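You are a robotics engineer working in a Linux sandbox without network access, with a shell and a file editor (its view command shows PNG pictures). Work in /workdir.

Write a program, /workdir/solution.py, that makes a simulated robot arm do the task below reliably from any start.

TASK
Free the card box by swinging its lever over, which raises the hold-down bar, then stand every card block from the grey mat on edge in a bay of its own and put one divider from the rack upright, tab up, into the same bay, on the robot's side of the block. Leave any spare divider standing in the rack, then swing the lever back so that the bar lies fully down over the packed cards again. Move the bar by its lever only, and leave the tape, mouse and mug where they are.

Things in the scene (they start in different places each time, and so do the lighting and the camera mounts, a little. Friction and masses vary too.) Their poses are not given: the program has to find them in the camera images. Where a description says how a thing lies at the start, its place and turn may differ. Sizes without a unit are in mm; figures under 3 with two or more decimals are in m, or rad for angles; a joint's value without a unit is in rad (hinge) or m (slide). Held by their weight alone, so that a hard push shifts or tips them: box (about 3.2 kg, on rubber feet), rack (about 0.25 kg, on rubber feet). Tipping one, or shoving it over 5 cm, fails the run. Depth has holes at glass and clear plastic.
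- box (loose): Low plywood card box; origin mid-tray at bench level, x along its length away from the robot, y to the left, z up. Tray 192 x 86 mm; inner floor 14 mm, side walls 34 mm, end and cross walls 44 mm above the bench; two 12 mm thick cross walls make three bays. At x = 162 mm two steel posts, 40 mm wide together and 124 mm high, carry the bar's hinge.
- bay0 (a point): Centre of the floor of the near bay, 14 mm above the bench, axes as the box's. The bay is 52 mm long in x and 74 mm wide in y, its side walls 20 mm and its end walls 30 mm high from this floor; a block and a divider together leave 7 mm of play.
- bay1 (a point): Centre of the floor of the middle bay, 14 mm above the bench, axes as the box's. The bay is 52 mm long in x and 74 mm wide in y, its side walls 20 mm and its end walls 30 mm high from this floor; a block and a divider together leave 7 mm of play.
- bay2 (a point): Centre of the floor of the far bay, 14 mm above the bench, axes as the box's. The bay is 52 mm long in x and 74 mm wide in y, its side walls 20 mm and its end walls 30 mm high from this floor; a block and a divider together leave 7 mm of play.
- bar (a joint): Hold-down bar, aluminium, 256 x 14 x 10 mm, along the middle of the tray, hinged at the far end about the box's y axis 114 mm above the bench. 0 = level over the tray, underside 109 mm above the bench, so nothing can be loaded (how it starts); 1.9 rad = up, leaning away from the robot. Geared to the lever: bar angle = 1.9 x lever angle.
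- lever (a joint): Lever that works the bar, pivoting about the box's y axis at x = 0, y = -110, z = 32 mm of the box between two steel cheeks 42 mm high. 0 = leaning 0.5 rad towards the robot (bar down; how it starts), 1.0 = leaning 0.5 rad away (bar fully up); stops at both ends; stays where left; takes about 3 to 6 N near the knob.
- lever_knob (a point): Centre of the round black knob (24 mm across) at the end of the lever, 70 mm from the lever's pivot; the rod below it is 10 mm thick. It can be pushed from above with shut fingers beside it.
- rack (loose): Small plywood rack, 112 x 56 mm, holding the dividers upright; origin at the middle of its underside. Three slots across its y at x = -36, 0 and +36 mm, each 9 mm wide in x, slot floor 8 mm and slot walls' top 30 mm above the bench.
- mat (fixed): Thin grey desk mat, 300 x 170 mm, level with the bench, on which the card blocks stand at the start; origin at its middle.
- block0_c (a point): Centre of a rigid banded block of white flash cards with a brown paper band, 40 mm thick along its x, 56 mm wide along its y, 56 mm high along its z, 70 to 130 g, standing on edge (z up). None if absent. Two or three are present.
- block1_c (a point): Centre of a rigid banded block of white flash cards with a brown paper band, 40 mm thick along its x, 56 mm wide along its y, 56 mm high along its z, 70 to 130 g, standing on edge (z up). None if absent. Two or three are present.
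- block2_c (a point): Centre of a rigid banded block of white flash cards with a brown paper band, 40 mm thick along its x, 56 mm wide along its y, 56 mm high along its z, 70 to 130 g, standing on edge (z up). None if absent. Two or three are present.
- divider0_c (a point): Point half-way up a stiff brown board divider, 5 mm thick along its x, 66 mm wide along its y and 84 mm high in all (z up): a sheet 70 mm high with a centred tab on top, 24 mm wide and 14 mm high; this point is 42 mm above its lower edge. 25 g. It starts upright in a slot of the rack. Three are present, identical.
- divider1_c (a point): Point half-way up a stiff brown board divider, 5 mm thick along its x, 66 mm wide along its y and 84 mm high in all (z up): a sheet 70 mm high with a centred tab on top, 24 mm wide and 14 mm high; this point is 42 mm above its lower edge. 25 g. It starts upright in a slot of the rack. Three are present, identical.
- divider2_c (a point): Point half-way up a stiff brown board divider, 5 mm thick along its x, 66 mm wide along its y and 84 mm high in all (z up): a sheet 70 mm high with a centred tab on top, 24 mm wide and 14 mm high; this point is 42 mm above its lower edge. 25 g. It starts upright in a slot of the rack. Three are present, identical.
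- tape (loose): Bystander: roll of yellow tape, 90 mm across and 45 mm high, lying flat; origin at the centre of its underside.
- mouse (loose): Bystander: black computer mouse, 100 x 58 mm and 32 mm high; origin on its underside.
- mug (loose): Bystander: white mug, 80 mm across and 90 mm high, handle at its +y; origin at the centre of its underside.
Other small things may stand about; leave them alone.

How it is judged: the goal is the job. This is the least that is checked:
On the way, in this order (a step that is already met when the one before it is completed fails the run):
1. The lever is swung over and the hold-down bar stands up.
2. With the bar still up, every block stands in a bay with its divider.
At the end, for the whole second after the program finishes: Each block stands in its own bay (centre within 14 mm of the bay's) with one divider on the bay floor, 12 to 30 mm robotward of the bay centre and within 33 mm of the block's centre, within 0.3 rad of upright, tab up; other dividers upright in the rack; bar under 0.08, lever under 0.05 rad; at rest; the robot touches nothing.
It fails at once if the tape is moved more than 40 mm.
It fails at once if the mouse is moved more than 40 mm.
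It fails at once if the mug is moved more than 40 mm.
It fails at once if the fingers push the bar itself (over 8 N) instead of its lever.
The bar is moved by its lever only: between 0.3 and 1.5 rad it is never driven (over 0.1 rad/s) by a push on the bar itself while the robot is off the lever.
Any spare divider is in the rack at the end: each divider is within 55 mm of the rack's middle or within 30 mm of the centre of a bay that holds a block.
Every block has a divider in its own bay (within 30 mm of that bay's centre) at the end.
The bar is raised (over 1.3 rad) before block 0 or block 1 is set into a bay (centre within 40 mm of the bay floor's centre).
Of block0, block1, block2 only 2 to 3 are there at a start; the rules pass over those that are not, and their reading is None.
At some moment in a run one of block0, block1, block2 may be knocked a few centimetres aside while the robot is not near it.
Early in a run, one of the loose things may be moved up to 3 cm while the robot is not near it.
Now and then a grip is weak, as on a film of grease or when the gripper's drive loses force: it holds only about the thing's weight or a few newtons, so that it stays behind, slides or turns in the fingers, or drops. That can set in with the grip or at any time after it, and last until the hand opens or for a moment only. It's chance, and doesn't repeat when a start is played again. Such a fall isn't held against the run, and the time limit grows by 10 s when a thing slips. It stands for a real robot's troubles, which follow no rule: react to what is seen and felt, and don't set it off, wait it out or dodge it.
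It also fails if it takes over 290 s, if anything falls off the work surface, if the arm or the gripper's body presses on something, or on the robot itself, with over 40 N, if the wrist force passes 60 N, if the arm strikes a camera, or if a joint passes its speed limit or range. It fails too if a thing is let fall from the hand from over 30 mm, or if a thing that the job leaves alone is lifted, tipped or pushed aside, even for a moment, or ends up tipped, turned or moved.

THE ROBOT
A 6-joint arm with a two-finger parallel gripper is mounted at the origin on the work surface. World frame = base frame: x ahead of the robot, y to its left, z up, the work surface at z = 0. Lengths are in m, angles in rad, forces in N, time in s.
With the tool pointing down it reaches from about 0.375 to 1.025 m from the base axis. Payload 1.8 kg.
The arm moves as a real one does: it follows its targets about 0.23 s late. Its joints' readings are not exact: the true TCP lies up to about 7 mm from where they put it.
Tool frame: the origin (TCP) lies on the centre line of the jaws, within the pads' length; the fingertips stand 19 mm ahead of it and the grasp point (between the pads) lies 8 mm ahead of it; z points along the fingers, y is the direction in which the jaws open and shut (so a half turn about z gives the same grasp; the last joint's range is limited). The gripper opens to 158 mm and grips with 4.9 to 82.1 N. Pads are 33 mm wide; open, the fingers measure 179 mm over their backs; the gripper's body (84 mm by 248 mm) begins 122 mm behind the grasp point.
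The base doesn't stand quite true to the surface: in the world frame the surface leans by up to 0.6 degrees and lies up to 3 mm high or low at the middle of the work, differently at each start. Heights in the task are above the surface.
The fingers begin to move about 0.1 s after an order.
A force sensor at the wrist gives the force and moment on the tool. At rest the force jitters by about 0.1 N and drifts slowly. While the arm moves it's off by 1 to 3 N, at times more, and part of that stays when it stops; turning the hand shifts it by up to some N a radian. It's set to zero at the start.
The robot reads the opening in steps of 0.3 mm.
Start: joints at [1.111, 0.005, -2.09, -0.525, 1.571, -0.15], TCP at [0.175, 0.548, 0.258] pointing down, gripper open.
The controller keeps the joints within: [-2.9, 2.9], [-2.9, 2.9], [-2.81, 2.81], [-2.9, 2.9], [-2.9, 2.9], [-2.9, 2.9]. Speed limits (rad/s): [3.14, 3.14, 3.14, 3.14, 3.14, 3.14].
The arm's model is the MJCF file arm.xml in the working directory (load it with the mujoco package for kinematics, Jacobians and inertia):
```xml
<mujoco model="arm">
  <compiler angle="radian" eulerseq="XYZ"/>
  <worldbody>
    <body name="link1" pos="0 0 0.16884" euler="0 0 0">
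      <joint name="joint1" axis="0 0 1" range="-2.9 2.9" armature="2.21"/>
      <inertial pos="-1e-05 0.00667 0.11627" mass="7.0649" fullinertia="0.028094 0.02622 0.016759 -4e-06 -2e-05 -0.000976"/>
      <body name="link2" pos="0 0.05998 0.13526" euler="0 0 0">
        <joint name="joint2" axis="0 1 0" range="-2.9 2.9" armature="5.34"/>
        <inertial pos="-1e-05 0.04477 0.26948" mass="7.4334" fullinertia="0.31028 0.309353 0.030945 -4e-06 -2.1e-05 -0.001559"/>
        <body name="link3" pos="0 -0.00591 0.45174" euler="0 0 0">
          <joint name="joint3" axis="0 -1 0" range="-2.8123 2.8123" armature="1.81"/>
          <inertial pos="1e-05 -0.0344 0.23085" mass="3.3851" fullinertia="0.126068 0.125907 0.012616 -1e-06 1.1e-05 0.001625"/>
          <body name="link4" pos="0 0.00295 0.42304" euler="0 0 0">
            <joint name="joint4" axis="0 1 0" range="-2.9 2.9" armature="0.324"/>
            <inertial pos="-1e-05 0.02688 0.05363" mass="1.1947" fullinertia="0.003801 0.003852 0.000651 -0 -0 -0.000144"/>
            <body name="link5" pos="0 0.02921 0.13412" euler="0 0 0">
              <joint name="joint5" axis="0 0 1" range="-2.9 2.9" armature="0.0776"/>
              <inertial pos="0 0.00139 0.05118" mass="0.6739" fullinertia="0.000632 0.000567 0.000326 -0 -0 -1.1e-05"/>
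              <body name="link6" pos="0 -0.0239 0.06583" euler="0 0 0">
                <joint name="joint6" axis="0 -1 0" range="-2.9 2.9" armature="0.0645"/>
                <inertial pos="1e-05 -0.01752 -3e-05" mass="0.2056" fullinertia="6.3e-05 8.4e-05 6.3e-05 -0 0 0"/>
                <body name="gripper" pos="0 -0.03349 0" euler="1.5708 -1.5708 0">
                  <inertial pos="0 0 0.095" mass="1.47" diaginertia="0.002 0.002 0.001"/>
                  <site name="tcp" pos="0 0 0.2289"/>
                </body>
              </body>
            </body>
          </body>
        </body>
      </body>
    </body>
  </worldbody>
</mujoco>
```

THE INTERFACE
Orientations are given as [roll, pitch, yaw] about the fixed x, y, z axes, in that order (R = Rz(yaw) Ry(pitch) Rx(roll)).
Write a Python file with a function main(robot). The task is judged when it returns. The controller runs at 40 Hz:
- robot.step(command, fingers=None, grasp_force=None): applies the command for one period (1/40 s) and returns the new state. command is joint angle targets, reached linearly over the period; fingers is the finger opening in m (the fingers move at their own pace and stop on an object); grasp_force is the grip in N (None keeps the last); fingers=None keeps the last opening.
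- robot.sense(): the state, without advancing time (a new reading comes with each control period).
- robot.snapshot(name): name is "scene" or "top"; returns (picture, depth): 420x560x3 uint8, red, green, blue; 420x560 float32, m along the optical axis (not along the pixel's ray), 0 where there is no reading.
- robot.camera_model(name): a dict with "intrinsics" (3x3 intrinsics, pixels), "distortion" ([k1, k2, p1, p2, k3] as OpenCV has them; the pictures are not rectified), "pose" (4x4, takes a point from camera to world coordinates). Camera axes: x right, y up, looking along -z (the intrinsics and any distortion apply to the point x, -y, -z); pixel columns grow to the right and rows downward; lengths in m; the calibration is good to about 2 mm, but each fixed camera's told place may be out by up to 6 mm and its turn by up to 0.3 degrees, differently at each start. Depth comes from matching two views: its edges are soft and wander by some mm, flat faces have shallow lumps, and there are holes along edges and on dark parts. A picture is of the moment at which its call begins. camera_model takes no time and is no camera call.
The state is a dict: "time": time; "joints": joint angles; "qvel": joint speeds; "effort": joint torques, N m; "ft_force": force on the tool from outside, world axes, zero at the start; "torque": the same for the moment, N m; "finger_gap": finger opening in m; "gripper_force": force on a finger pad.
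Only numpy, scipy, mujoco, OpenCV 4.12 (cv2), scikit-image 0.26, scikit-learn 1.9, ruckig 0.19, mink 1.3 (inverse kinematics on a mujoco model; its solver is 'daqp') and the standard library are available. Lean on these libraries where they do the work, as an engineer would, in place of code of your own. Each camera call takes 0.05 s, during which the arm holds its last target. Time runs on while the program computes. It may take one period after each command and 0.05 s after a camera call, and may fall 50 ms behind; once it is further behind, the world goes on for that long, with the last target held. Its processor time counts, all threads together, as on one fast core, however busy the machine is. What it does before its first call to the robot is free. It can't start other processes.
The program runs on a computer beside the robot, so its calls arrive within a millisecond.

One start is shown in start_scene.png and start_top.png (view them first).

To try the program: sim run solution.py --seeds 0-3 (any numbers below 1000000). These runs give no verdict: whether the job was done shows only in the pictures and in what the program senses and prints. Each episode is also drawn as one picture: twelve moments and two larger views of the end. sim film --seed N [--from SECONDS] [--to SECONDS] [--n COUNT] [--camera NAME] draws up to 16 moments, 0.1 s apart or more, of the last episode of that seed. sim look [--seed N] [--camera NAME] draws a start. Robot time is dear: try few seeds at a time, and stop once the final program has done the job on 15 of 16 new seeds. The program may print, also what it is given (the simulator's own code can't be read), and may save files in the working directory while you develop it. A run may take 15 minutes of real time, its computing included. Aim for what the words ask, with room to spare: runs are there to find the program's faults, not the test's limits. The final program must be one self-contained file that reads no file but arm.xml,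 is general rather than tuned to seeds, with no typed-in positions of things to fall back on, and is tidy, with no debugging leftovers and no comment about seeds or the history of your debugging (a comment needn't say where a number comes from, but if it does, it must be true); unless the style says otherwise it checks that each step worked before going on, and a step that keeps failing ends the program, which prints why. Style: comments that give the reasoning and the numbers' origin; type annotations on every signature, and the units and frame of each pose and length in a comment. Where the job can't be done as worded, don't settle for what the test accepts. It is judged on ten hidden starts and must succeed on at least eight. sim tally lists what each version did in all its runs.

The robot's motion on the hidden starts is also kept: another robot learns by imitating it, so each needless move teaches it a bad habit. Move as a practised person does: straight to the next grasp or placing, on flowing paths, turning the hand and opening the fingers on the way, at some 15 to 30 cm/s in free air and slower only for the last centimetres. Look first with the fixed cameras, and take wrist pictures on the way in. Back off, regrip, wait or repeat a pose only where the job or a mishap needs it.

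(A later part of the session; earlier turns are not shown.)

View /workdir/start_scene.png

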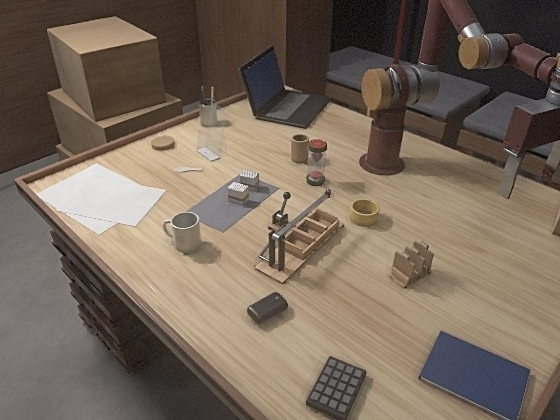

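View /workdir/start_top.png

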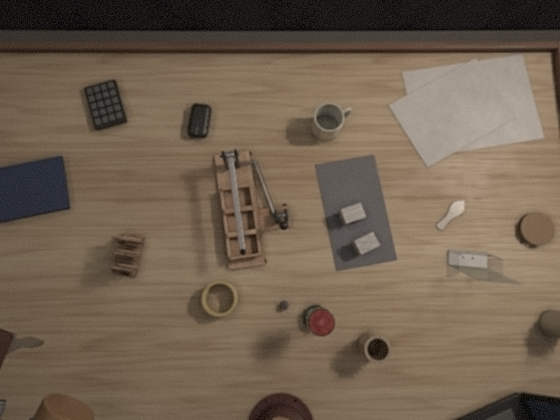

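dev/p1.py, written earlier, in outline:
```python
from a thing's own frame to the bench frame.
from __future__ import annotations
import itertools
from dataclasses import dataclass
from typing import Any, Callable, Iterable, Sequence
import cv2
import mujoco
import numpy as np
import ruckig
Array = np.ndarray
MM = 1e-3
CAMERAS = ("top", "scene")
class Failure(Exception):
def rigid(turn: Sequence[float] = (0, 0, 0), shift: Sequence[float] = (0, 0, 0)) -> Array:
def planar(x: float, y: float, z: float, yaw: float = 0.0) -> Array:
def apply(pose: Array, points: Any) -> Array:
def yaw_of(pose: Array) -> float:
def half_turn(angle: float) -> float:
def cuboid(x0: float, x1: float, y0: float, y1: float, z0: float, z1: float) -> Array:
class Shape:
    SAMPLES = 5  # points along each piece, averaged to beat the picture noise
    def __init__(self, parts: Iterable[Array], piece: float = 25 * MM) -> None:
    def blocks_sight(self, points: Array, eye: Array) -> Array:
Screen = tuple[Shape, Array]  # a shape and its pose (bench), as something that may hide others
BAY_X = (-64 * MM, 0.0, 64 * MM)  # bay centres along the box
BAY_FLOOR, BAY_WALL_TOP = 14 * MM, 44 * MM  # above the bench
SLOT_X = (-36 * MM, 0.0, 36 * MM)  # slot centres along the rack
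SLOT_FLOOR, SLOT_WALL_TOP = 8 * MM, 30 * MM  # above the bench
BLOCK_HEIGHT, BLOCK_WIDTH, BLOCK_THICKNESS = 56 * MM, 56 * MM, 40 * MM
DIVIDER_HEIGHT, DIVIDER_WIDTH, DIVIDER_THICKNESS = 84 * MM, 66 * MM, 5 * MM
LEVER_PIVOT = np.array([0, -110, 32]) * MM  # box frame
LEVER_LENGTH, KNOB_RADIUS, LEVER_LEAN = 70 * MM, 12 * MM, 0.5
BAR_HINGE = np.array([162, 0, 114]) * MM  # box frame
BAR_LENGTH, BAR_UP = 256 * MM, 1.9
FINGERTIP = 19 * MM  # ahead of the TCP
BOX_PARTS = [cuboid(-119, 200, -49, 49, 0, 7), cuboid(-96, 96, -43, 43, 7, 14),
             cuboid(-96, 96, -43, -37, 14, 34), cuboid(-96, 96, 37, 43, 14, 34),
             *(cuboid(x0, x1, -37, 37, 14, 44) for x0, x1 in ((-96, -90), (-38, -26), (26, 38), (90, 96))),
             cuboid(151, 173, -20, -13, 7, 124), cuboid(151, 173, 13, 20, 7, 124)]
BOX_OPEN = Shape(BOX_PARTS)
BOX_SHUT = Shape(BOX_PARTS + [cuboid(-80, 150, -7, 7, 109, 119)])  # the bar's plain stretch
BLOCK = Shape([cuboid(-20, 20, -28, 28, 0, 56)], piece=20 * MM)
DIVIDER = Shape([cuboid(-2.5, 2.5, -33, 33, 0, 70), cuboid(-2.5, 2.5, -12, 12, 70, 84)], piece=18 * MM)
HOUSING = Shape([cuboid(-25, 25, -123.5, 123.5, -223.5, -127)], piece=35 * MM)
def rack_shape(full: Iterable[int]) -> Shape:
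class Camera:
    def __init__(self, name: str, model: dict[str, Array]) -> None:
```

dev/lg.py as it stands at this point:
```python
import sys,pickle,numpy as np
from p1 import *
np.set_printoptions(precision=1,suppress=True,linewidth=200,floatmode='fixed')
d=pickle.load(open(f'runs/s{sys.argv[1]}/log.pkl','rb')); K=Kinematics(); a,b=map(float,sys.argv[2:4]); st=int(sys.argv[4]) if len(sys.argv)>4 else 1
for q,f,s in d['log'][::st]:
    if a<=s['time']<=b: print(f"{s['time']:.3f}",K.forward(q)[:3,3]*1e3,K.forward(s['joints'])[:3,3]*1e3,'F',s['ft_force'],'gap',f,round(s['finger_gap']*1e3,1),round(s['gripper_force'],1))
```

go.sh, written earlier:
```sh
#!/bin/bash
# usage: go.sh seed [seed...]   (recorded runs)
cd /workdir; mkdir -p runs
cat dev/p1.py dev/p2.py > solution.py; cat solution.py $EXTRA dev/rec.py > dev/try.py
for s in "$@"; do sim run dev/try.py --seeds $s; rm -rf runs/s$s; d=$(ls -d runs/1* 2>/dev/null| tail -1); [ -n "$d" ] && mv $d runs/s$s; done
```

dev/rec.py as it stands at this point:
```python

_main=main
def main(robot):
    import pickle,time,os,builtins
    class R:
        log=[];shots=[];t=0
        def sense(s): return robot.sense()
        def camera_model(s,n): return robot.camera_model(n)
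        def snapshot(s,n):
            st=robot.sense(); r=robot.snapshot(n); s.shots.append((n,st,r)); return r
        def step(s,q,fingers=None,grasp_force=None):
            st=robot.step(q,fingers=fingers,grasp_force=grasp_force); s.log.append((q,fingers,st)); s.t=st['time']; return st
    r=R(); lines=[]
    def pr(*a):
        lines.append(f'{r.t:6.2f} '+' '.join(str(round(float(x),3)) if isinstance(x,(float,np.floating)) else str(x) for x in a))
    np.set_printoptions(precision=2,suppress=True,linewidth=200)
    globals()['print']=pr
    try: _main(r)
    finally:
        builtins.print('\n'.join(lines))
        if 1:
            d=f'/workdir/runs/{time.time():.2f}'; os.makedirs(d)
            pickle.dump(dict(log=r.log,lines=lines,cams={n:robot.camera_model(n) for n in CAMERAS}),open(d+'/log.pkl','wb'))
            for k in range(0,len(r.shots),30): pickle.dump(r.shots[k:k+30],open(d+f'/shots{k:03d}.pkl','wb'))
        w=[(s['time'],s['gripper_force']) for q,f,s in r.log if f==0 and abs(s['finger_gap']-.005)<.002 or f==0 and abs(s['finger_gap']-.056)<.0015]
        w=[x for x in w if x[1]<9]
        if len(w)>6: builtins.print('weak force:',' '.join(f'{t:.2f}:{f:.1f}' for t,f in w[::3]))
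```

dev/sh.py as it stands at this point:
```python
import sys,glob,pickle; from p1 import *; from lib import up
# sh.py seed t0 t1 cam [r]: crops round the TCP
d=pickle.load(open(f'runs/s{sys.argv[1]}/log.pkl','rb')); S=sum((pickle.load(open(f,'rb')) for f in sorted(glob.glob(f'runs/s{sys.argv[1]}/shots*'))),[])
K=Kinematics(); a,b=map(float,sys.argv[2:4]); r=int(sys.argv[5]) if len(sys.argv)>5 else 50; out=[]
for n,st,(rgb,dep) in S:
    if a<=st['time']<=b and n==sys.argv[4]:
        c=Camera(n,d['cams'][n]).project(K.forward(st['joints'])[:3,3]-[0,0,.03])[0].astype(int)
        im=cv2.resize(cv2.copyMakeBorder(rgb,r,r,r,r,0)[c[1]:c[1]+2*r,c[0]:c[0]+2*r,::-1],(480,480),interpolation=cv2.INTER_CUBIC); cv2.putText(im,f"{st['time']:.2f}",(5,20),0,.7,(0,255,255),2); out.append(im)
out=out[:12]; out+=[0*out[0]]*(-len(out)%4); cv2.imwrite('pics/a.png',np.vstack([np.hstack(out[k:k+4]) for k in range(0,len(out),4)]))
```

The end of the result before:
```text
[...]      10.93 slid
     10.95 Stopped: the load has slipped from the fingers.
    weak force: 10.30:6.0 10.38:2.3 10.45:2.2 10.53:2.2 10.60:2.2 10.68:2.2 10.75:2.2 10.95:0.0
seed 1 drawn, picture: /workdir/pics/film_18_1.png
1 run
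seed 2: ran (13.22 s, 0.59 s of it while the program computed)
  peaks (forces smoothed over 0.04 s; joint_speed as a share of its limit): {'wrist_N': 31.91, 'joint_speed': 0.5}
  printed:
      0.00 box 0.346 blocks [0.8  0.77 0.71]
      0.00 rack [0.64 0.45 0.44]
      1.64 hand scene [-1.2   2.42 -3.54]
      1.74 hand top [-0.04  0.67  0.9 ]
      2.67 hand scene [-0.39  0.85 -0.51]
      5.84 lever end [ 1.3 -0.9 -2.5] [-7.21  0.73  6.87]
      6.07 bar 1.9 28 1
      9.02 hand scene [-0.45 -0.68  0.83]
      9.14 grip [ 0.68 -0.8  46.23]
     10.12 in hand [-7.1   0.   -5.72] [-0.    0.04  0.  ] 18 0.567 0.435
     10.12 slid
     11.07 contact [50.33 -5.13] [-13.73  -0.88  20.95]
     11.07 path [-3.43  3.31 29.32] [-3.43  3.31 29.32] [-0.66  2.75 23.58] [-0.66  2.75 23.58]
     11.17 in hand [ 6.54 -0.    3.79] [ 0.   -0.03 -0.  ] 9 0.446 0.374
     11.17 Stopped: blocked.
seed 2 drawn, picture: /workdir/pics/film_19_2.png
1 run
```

```bash
cd /workdir; python - <<'E'
s=open('dev/rec.py').read()
s=s.replace("    globals()['print']=pr\n","""    globals()['print']=pr
    fits=[]; _fit=fit
    def fit2(es,pose,spans,steps=11):
        p=_fit(es,pose,spans,steps)
        if steps>3:
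            for e in es:
                k=[i for i,x in enumerate(r.shots) if x[1]['joints'] is e.view.joints or np.array_equal(x[1]['joints'],e.view.joints) and x[0]==e.view.camera.name]
                fits.append(dict(t=r.t,cam=e.view.camera.name,campose=e.view.camera.pose,scale=e.view.camera.depth_scale,pic=id(e.view),points=e.points,across=e.across,w=e.weight,p0=pose,p=p,spans=spans,n=e.nshape,shot=e.view.idx))
        return p
    globals()['fit']=fit2
    _vi=View.__init__; _ei=Edges.__init__
    def vi(s,*a): _vi(s,*a); s.idx=len(r.shots)-1
    def ei(s,v,sh,*a): _ei(s,v,sh,*a); s.nshape=len(sh.parts)
    View.__init__=vi; Edges.__init__=ei
""").replace("                k=[i for i,x in enumerate(r.shots) if x[1]['joints'] is e.view.joints or np.array_equal(x[1]['joints'],e.view.joints) and x[0]==e.view.camera.name]\n","").replace("dict(log=r.log,","dict(fits=fits,log=r.log,")
open('dev/rec.py','w').write(s)
E
cat > dev/ov.py <<'E'
import sys,glob,pickle; from p1 import *
# ov.py seed t0 t1 nparts(comma) 
def loadrun(s):
    d=pickle.load(open(f'runs/s{s}/log.pkl','rb')); return d,sum((pickle.load(open(f,'rb')) for f in sorted(glob.glob(f'runs/s{s}/shots*'))),[])
def tile(d,S,f,label=''):
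    cam=Camera(f['cam'],d['cams'][f['cam']]); cam.pose=f['campose']; rgb=S[f['shot']][2][0]
    r=28 if f['n']<3 else 65; k=336/(2*r); c=cam.project(apply(f['p0'],[0,0,.035]))[0].astype(int)
    im=cv2.resize(cv2.copyMakeBorder(rgb,r,r,r,r,0)[c[1]:c[1]+2*r,c[0]:c[0]+2*r,::-1],(336,336),interpolation=cv2.INTER_CUBIC); im=cv2.convertScaleAbs(im,alpha=1.25)
    for P,col in ((f['p0'],(255,80,0)),(f['p'],(0,255,0))):
        for px,a in zip(cam.project(apply(P,f['points']))[0],f['across']):
            t=a[::-1]*(1,-1)*(1.2 if col[1]==255 else .4); g=lambda u:tuple(((u-c+r+.5)*k-.5).round().astype(int)); cv2.line(im,g(px-t),g(px+t),col,1)
    cv2.putText(im,f"{label} {f['t']:.2f}",(5,20),0,.6,(0,255,255),2); return im
def grid(out,n=6):
    out=out[:30]; out+=[0*out[0]]*(-len(out)%n); cv2.imwrite('pics/a.png',np.vstack([np.hstack(out[k:k+n]) for k in range(0,len(out),n)]))
if __name__=='__main__':
    out=[]; a,b=map(float,sys.argv[2:4])
    for s in sys.argv[1].split(','):
        d,S=loadrun(s); out+=[tile(d,S,f,s) for f in d['fits'] if a<=f['t']<=b and f['n'] in map(int,sys.argv[4].split(','))]
    grid(out)
E
python dev/lg.py 0 35.6 36.2; python dev/lg.py 0 29.6 30.0; dev/go.sh 0 2 | grep -E "seed|bay|in hand|peaks"; python dev/ov.py 2,0 8 99 1,2
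```

View /workdir/pics/a.png

```text
35.600 [478.9  63.4 123.4] [479.3  62.3 134.9] F [-0.3 -0.1 -0.3] gap 0.0 4.9 15.0
35.625 [478.9  63.4 122.1] [479.3  62.5 133.5] F [ 0.2 -0.1  0.3] gap 0.0 4.9 15.0
35.650 [478.9  63.4 120.9] [479.3  62.7 132.2] F [-0.1  0.2 -0.4] gap 0.0 4.9 15.0
35.675 [478.9  63.4 119.6] [479.2  62.8 130.8] F [ 0.1 -0.1 -0.3] gap 0.0 4.9 15.0
35.700 [478.9  63.4 118.4] [479.2  62.9 129.4] F [-0.7 -0.2 -0.6] gap 0.0 4.9 15.0
35.725 [478.9  63.4 117.1] [479.2  63.0 128.1] F [-0.1  0.5 -0.4] gap 0.0 4.9 15.0
35.750 [478.9  63.4 115.9] [479.1  63.1 126.8] F [-0.3  0.3 -0.7] gap 0.0 4.9 15.0
35.775 [478.9  63.5 114.6] [479.1  63.2 125.5] F [ 0.5  0.4 -0.9] gap 0.0 4.9 15.0
35.800 [479.0  63.5 113.3] [479.9  63.2 124.9] F [-3.1  0.4 13.3] gap 0.0 4.9 15.0
35.825 [479.9  63.2 124.9] [481.1  63.0 124.9] F [-3.3 -0.1  9.1] gap 0.0 5.2 15.1
35.900 [479.9  63.2 124.9] [484.3  62.7 124.4] F [-3.3 -0.9 20.9] gap 0.0 5.8 15.5
35.925 [479.9  63.2 124.9] [484.2  62.6 124.5] F [-3.6 -0.9 18.7] gap 0.0 5.8 15.5
35.950 [479.9  63.2 124.9] [483.8  62.8 124.5] F [-5.2 -0.4 19.8] gap 0.0 5.5 15.4
35.975 [479.9  63.2 124.9] [483.7  62.9 124.5] F [-5.7 -0.7 19.9] gap 0.0 5.5 15.4
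36.000 [479.9  63.2 124.9] [483.8  62.8 124.5] F [-4.3 -0.6 18.4] gap 0.0 5.5 15.4
36.025 [479.9  63.2 124.9] [483.9  62.7 124.5] F [-3.7 -1.3 18.0] gap 0.0 5.8 15.4
36.050 [479.9  63.2 124.9] [483.6  62.7 124.5] F [-3.8 -0.9 17.6] gap 0.0 5.5 15.4
36.075 [479.9  63.2 124.9] [483.2  62.9 124.6] F [-4.4 -0.2 17.0] gap 0.0 5.5 15.3
36.100 [479.9  63.2 124.9] [482.9  63.0 124.6] F [-4.5 -0.5 16.7] gap 0.0 5.5 15.2
36.125 [479.9  63.2 124.9] [482.8  62.9 124.6] F [-3.8 -0.8 15.8] gap 0.0 5.2 15.2
36.150 [479.9  63.2 124.9] [482.7  62.9 124.6] F [-3.7 -0.6 15.6] gap 0.0 5.2 15.2
36.175 [479.9  63.2 124.9] [482.5  63.0 124.7] F [-3.6 -0.5 15.2] gap 0.0 5.2 15.1
36.200 [479.9  63.2 124.9] [482.3  63.0 124.7] F [-3.9 -0.7 15.3] gap 0.0 5.2 15.0
29.600 [549.3  48.8  92.8] [549.5  48.8 101.4] F [-0.9  0.5 -1.0] gap 0.0 4.9 15.0
29.625 [549.3  48.8  93.4] [549.5  48.8 100.2] F [-0.8  0.8 -1.3] gap 0.0 4.9 15.0
29.650 [549.3  48.8  94.0] [549.5  48.8  98.9] F [-0.2  0.4 -1.3] gap 0.0 4.9 15.0
29.675 [549.3  48.8  94.4] [549.3  48.8  97.8] F [-0.6  0.1 -1.0] gap 0.0 4.9 15.0
29.700 [549.3  48.8  94.5] [549.2  48.8  96.7] F [ 0.3 -0.1 -1.7] gap 0.0 4.9 15.0
29.725 [549.3  48.8  94.5] [549.2  48.8  96.1] F [-7.0  0.9 12.5] gap 0.0 4.9 25.7
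29.750 [549.2  48.8  96.1] [549.7  48.8  96.2] F [-1.2  0.5  1.0] gap 0.028 4.9 15.7
29.825 [549.2  48.8  96.1] [550.4  48.8  96.1] F [-1.9  0.5  4.6] gap 0.028 4.9 18.2
29.850 [549.3  48.8  96.0] [550.1  48.9  96.0] F [-15.4   2.0  23.3] gap 0.028 7.2 11.7
29.925 [549.3  48.8  96.0] [547.7  49.5  95.8] F [-32.4   1.8  40.8] gap 0.028 12.3 20.8
29.950 [549.3  48.7  96.0] [548.3  49.4  95.8] F [-29.2   1.5  39.6] gap 0.028 11.0 20.1
29.975 [549.3  48.7  96.5] [548.5  49.3  95.8] F [-28.4   1.7  39.7] gap 0.028 10.7 19.9
30.000 [549.3  48.6  97.5] [548.2  49.3  95.8] F [-30.3   1.2  40.0] gap 0.028 11.4 20.3
seed 0: ran (37.81 s, 0.71 s of it while the program computed)
  peaks (forces smoothed over 0.04 s; joint_speed as a share of its limit): {'wrist_N': 51.28, 'joint_speed': 0.64}
     10.75 in hand [-2.68 -0.   -0.94] [ 0.    0.01 -0.  ] 17 0.48 0.471
     16.05 in hand [-0.03 -0.    0.38] [-0.    0.02  0.  ] 16 0.611 0.605
     21.48 in hand [-0.9   0.   -0.18] [ 0.    0.02 -0.  ] 17 0.543 0.543
     26.03 block in bay [68.29 -0.15 14.  ] vs placed [0.59 0.02] -0.008 0.795
     27.56 in hand [ 0.   -2.16  0.45] [-0. -0. -0.] 17 0.538 0.499
     32.63 block in bay [-3.88 -0.2  14.  ] vs placed [-7.32  1.68] -0.01 0.665
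     34.18 in hand [-0.    0.58  0.44] [ 0.01 -0.   -0.  ] 17 0.584 0.586
     35.58 in hand [-0.   -4.9   0.11] [-0.1  0.   0. ] 11 0.533 0.42
seed 0 drawn, picture: /workdir/pics/film_20_0.png
seed 2: ran (12.82 s, 0.32 s of it while the program computed)
  peaks (forces smoothed over 0.04 s; joint_speed as a share of its limit): {'wrist_N': 33.74, 'joint_speed': 0.5}
      9.72 in hand [-8.31 -0.   -7.  ] [ 0.    0.04 -0.  ] 18 0.567 0.443
     10.77 in hand [7.98 0.   7.2 ] [ 0.   -0.01 -0.  ] 8 0.48 0.316
seed 2 drawn, picture: /workdir/pics/film_21_2.png
```

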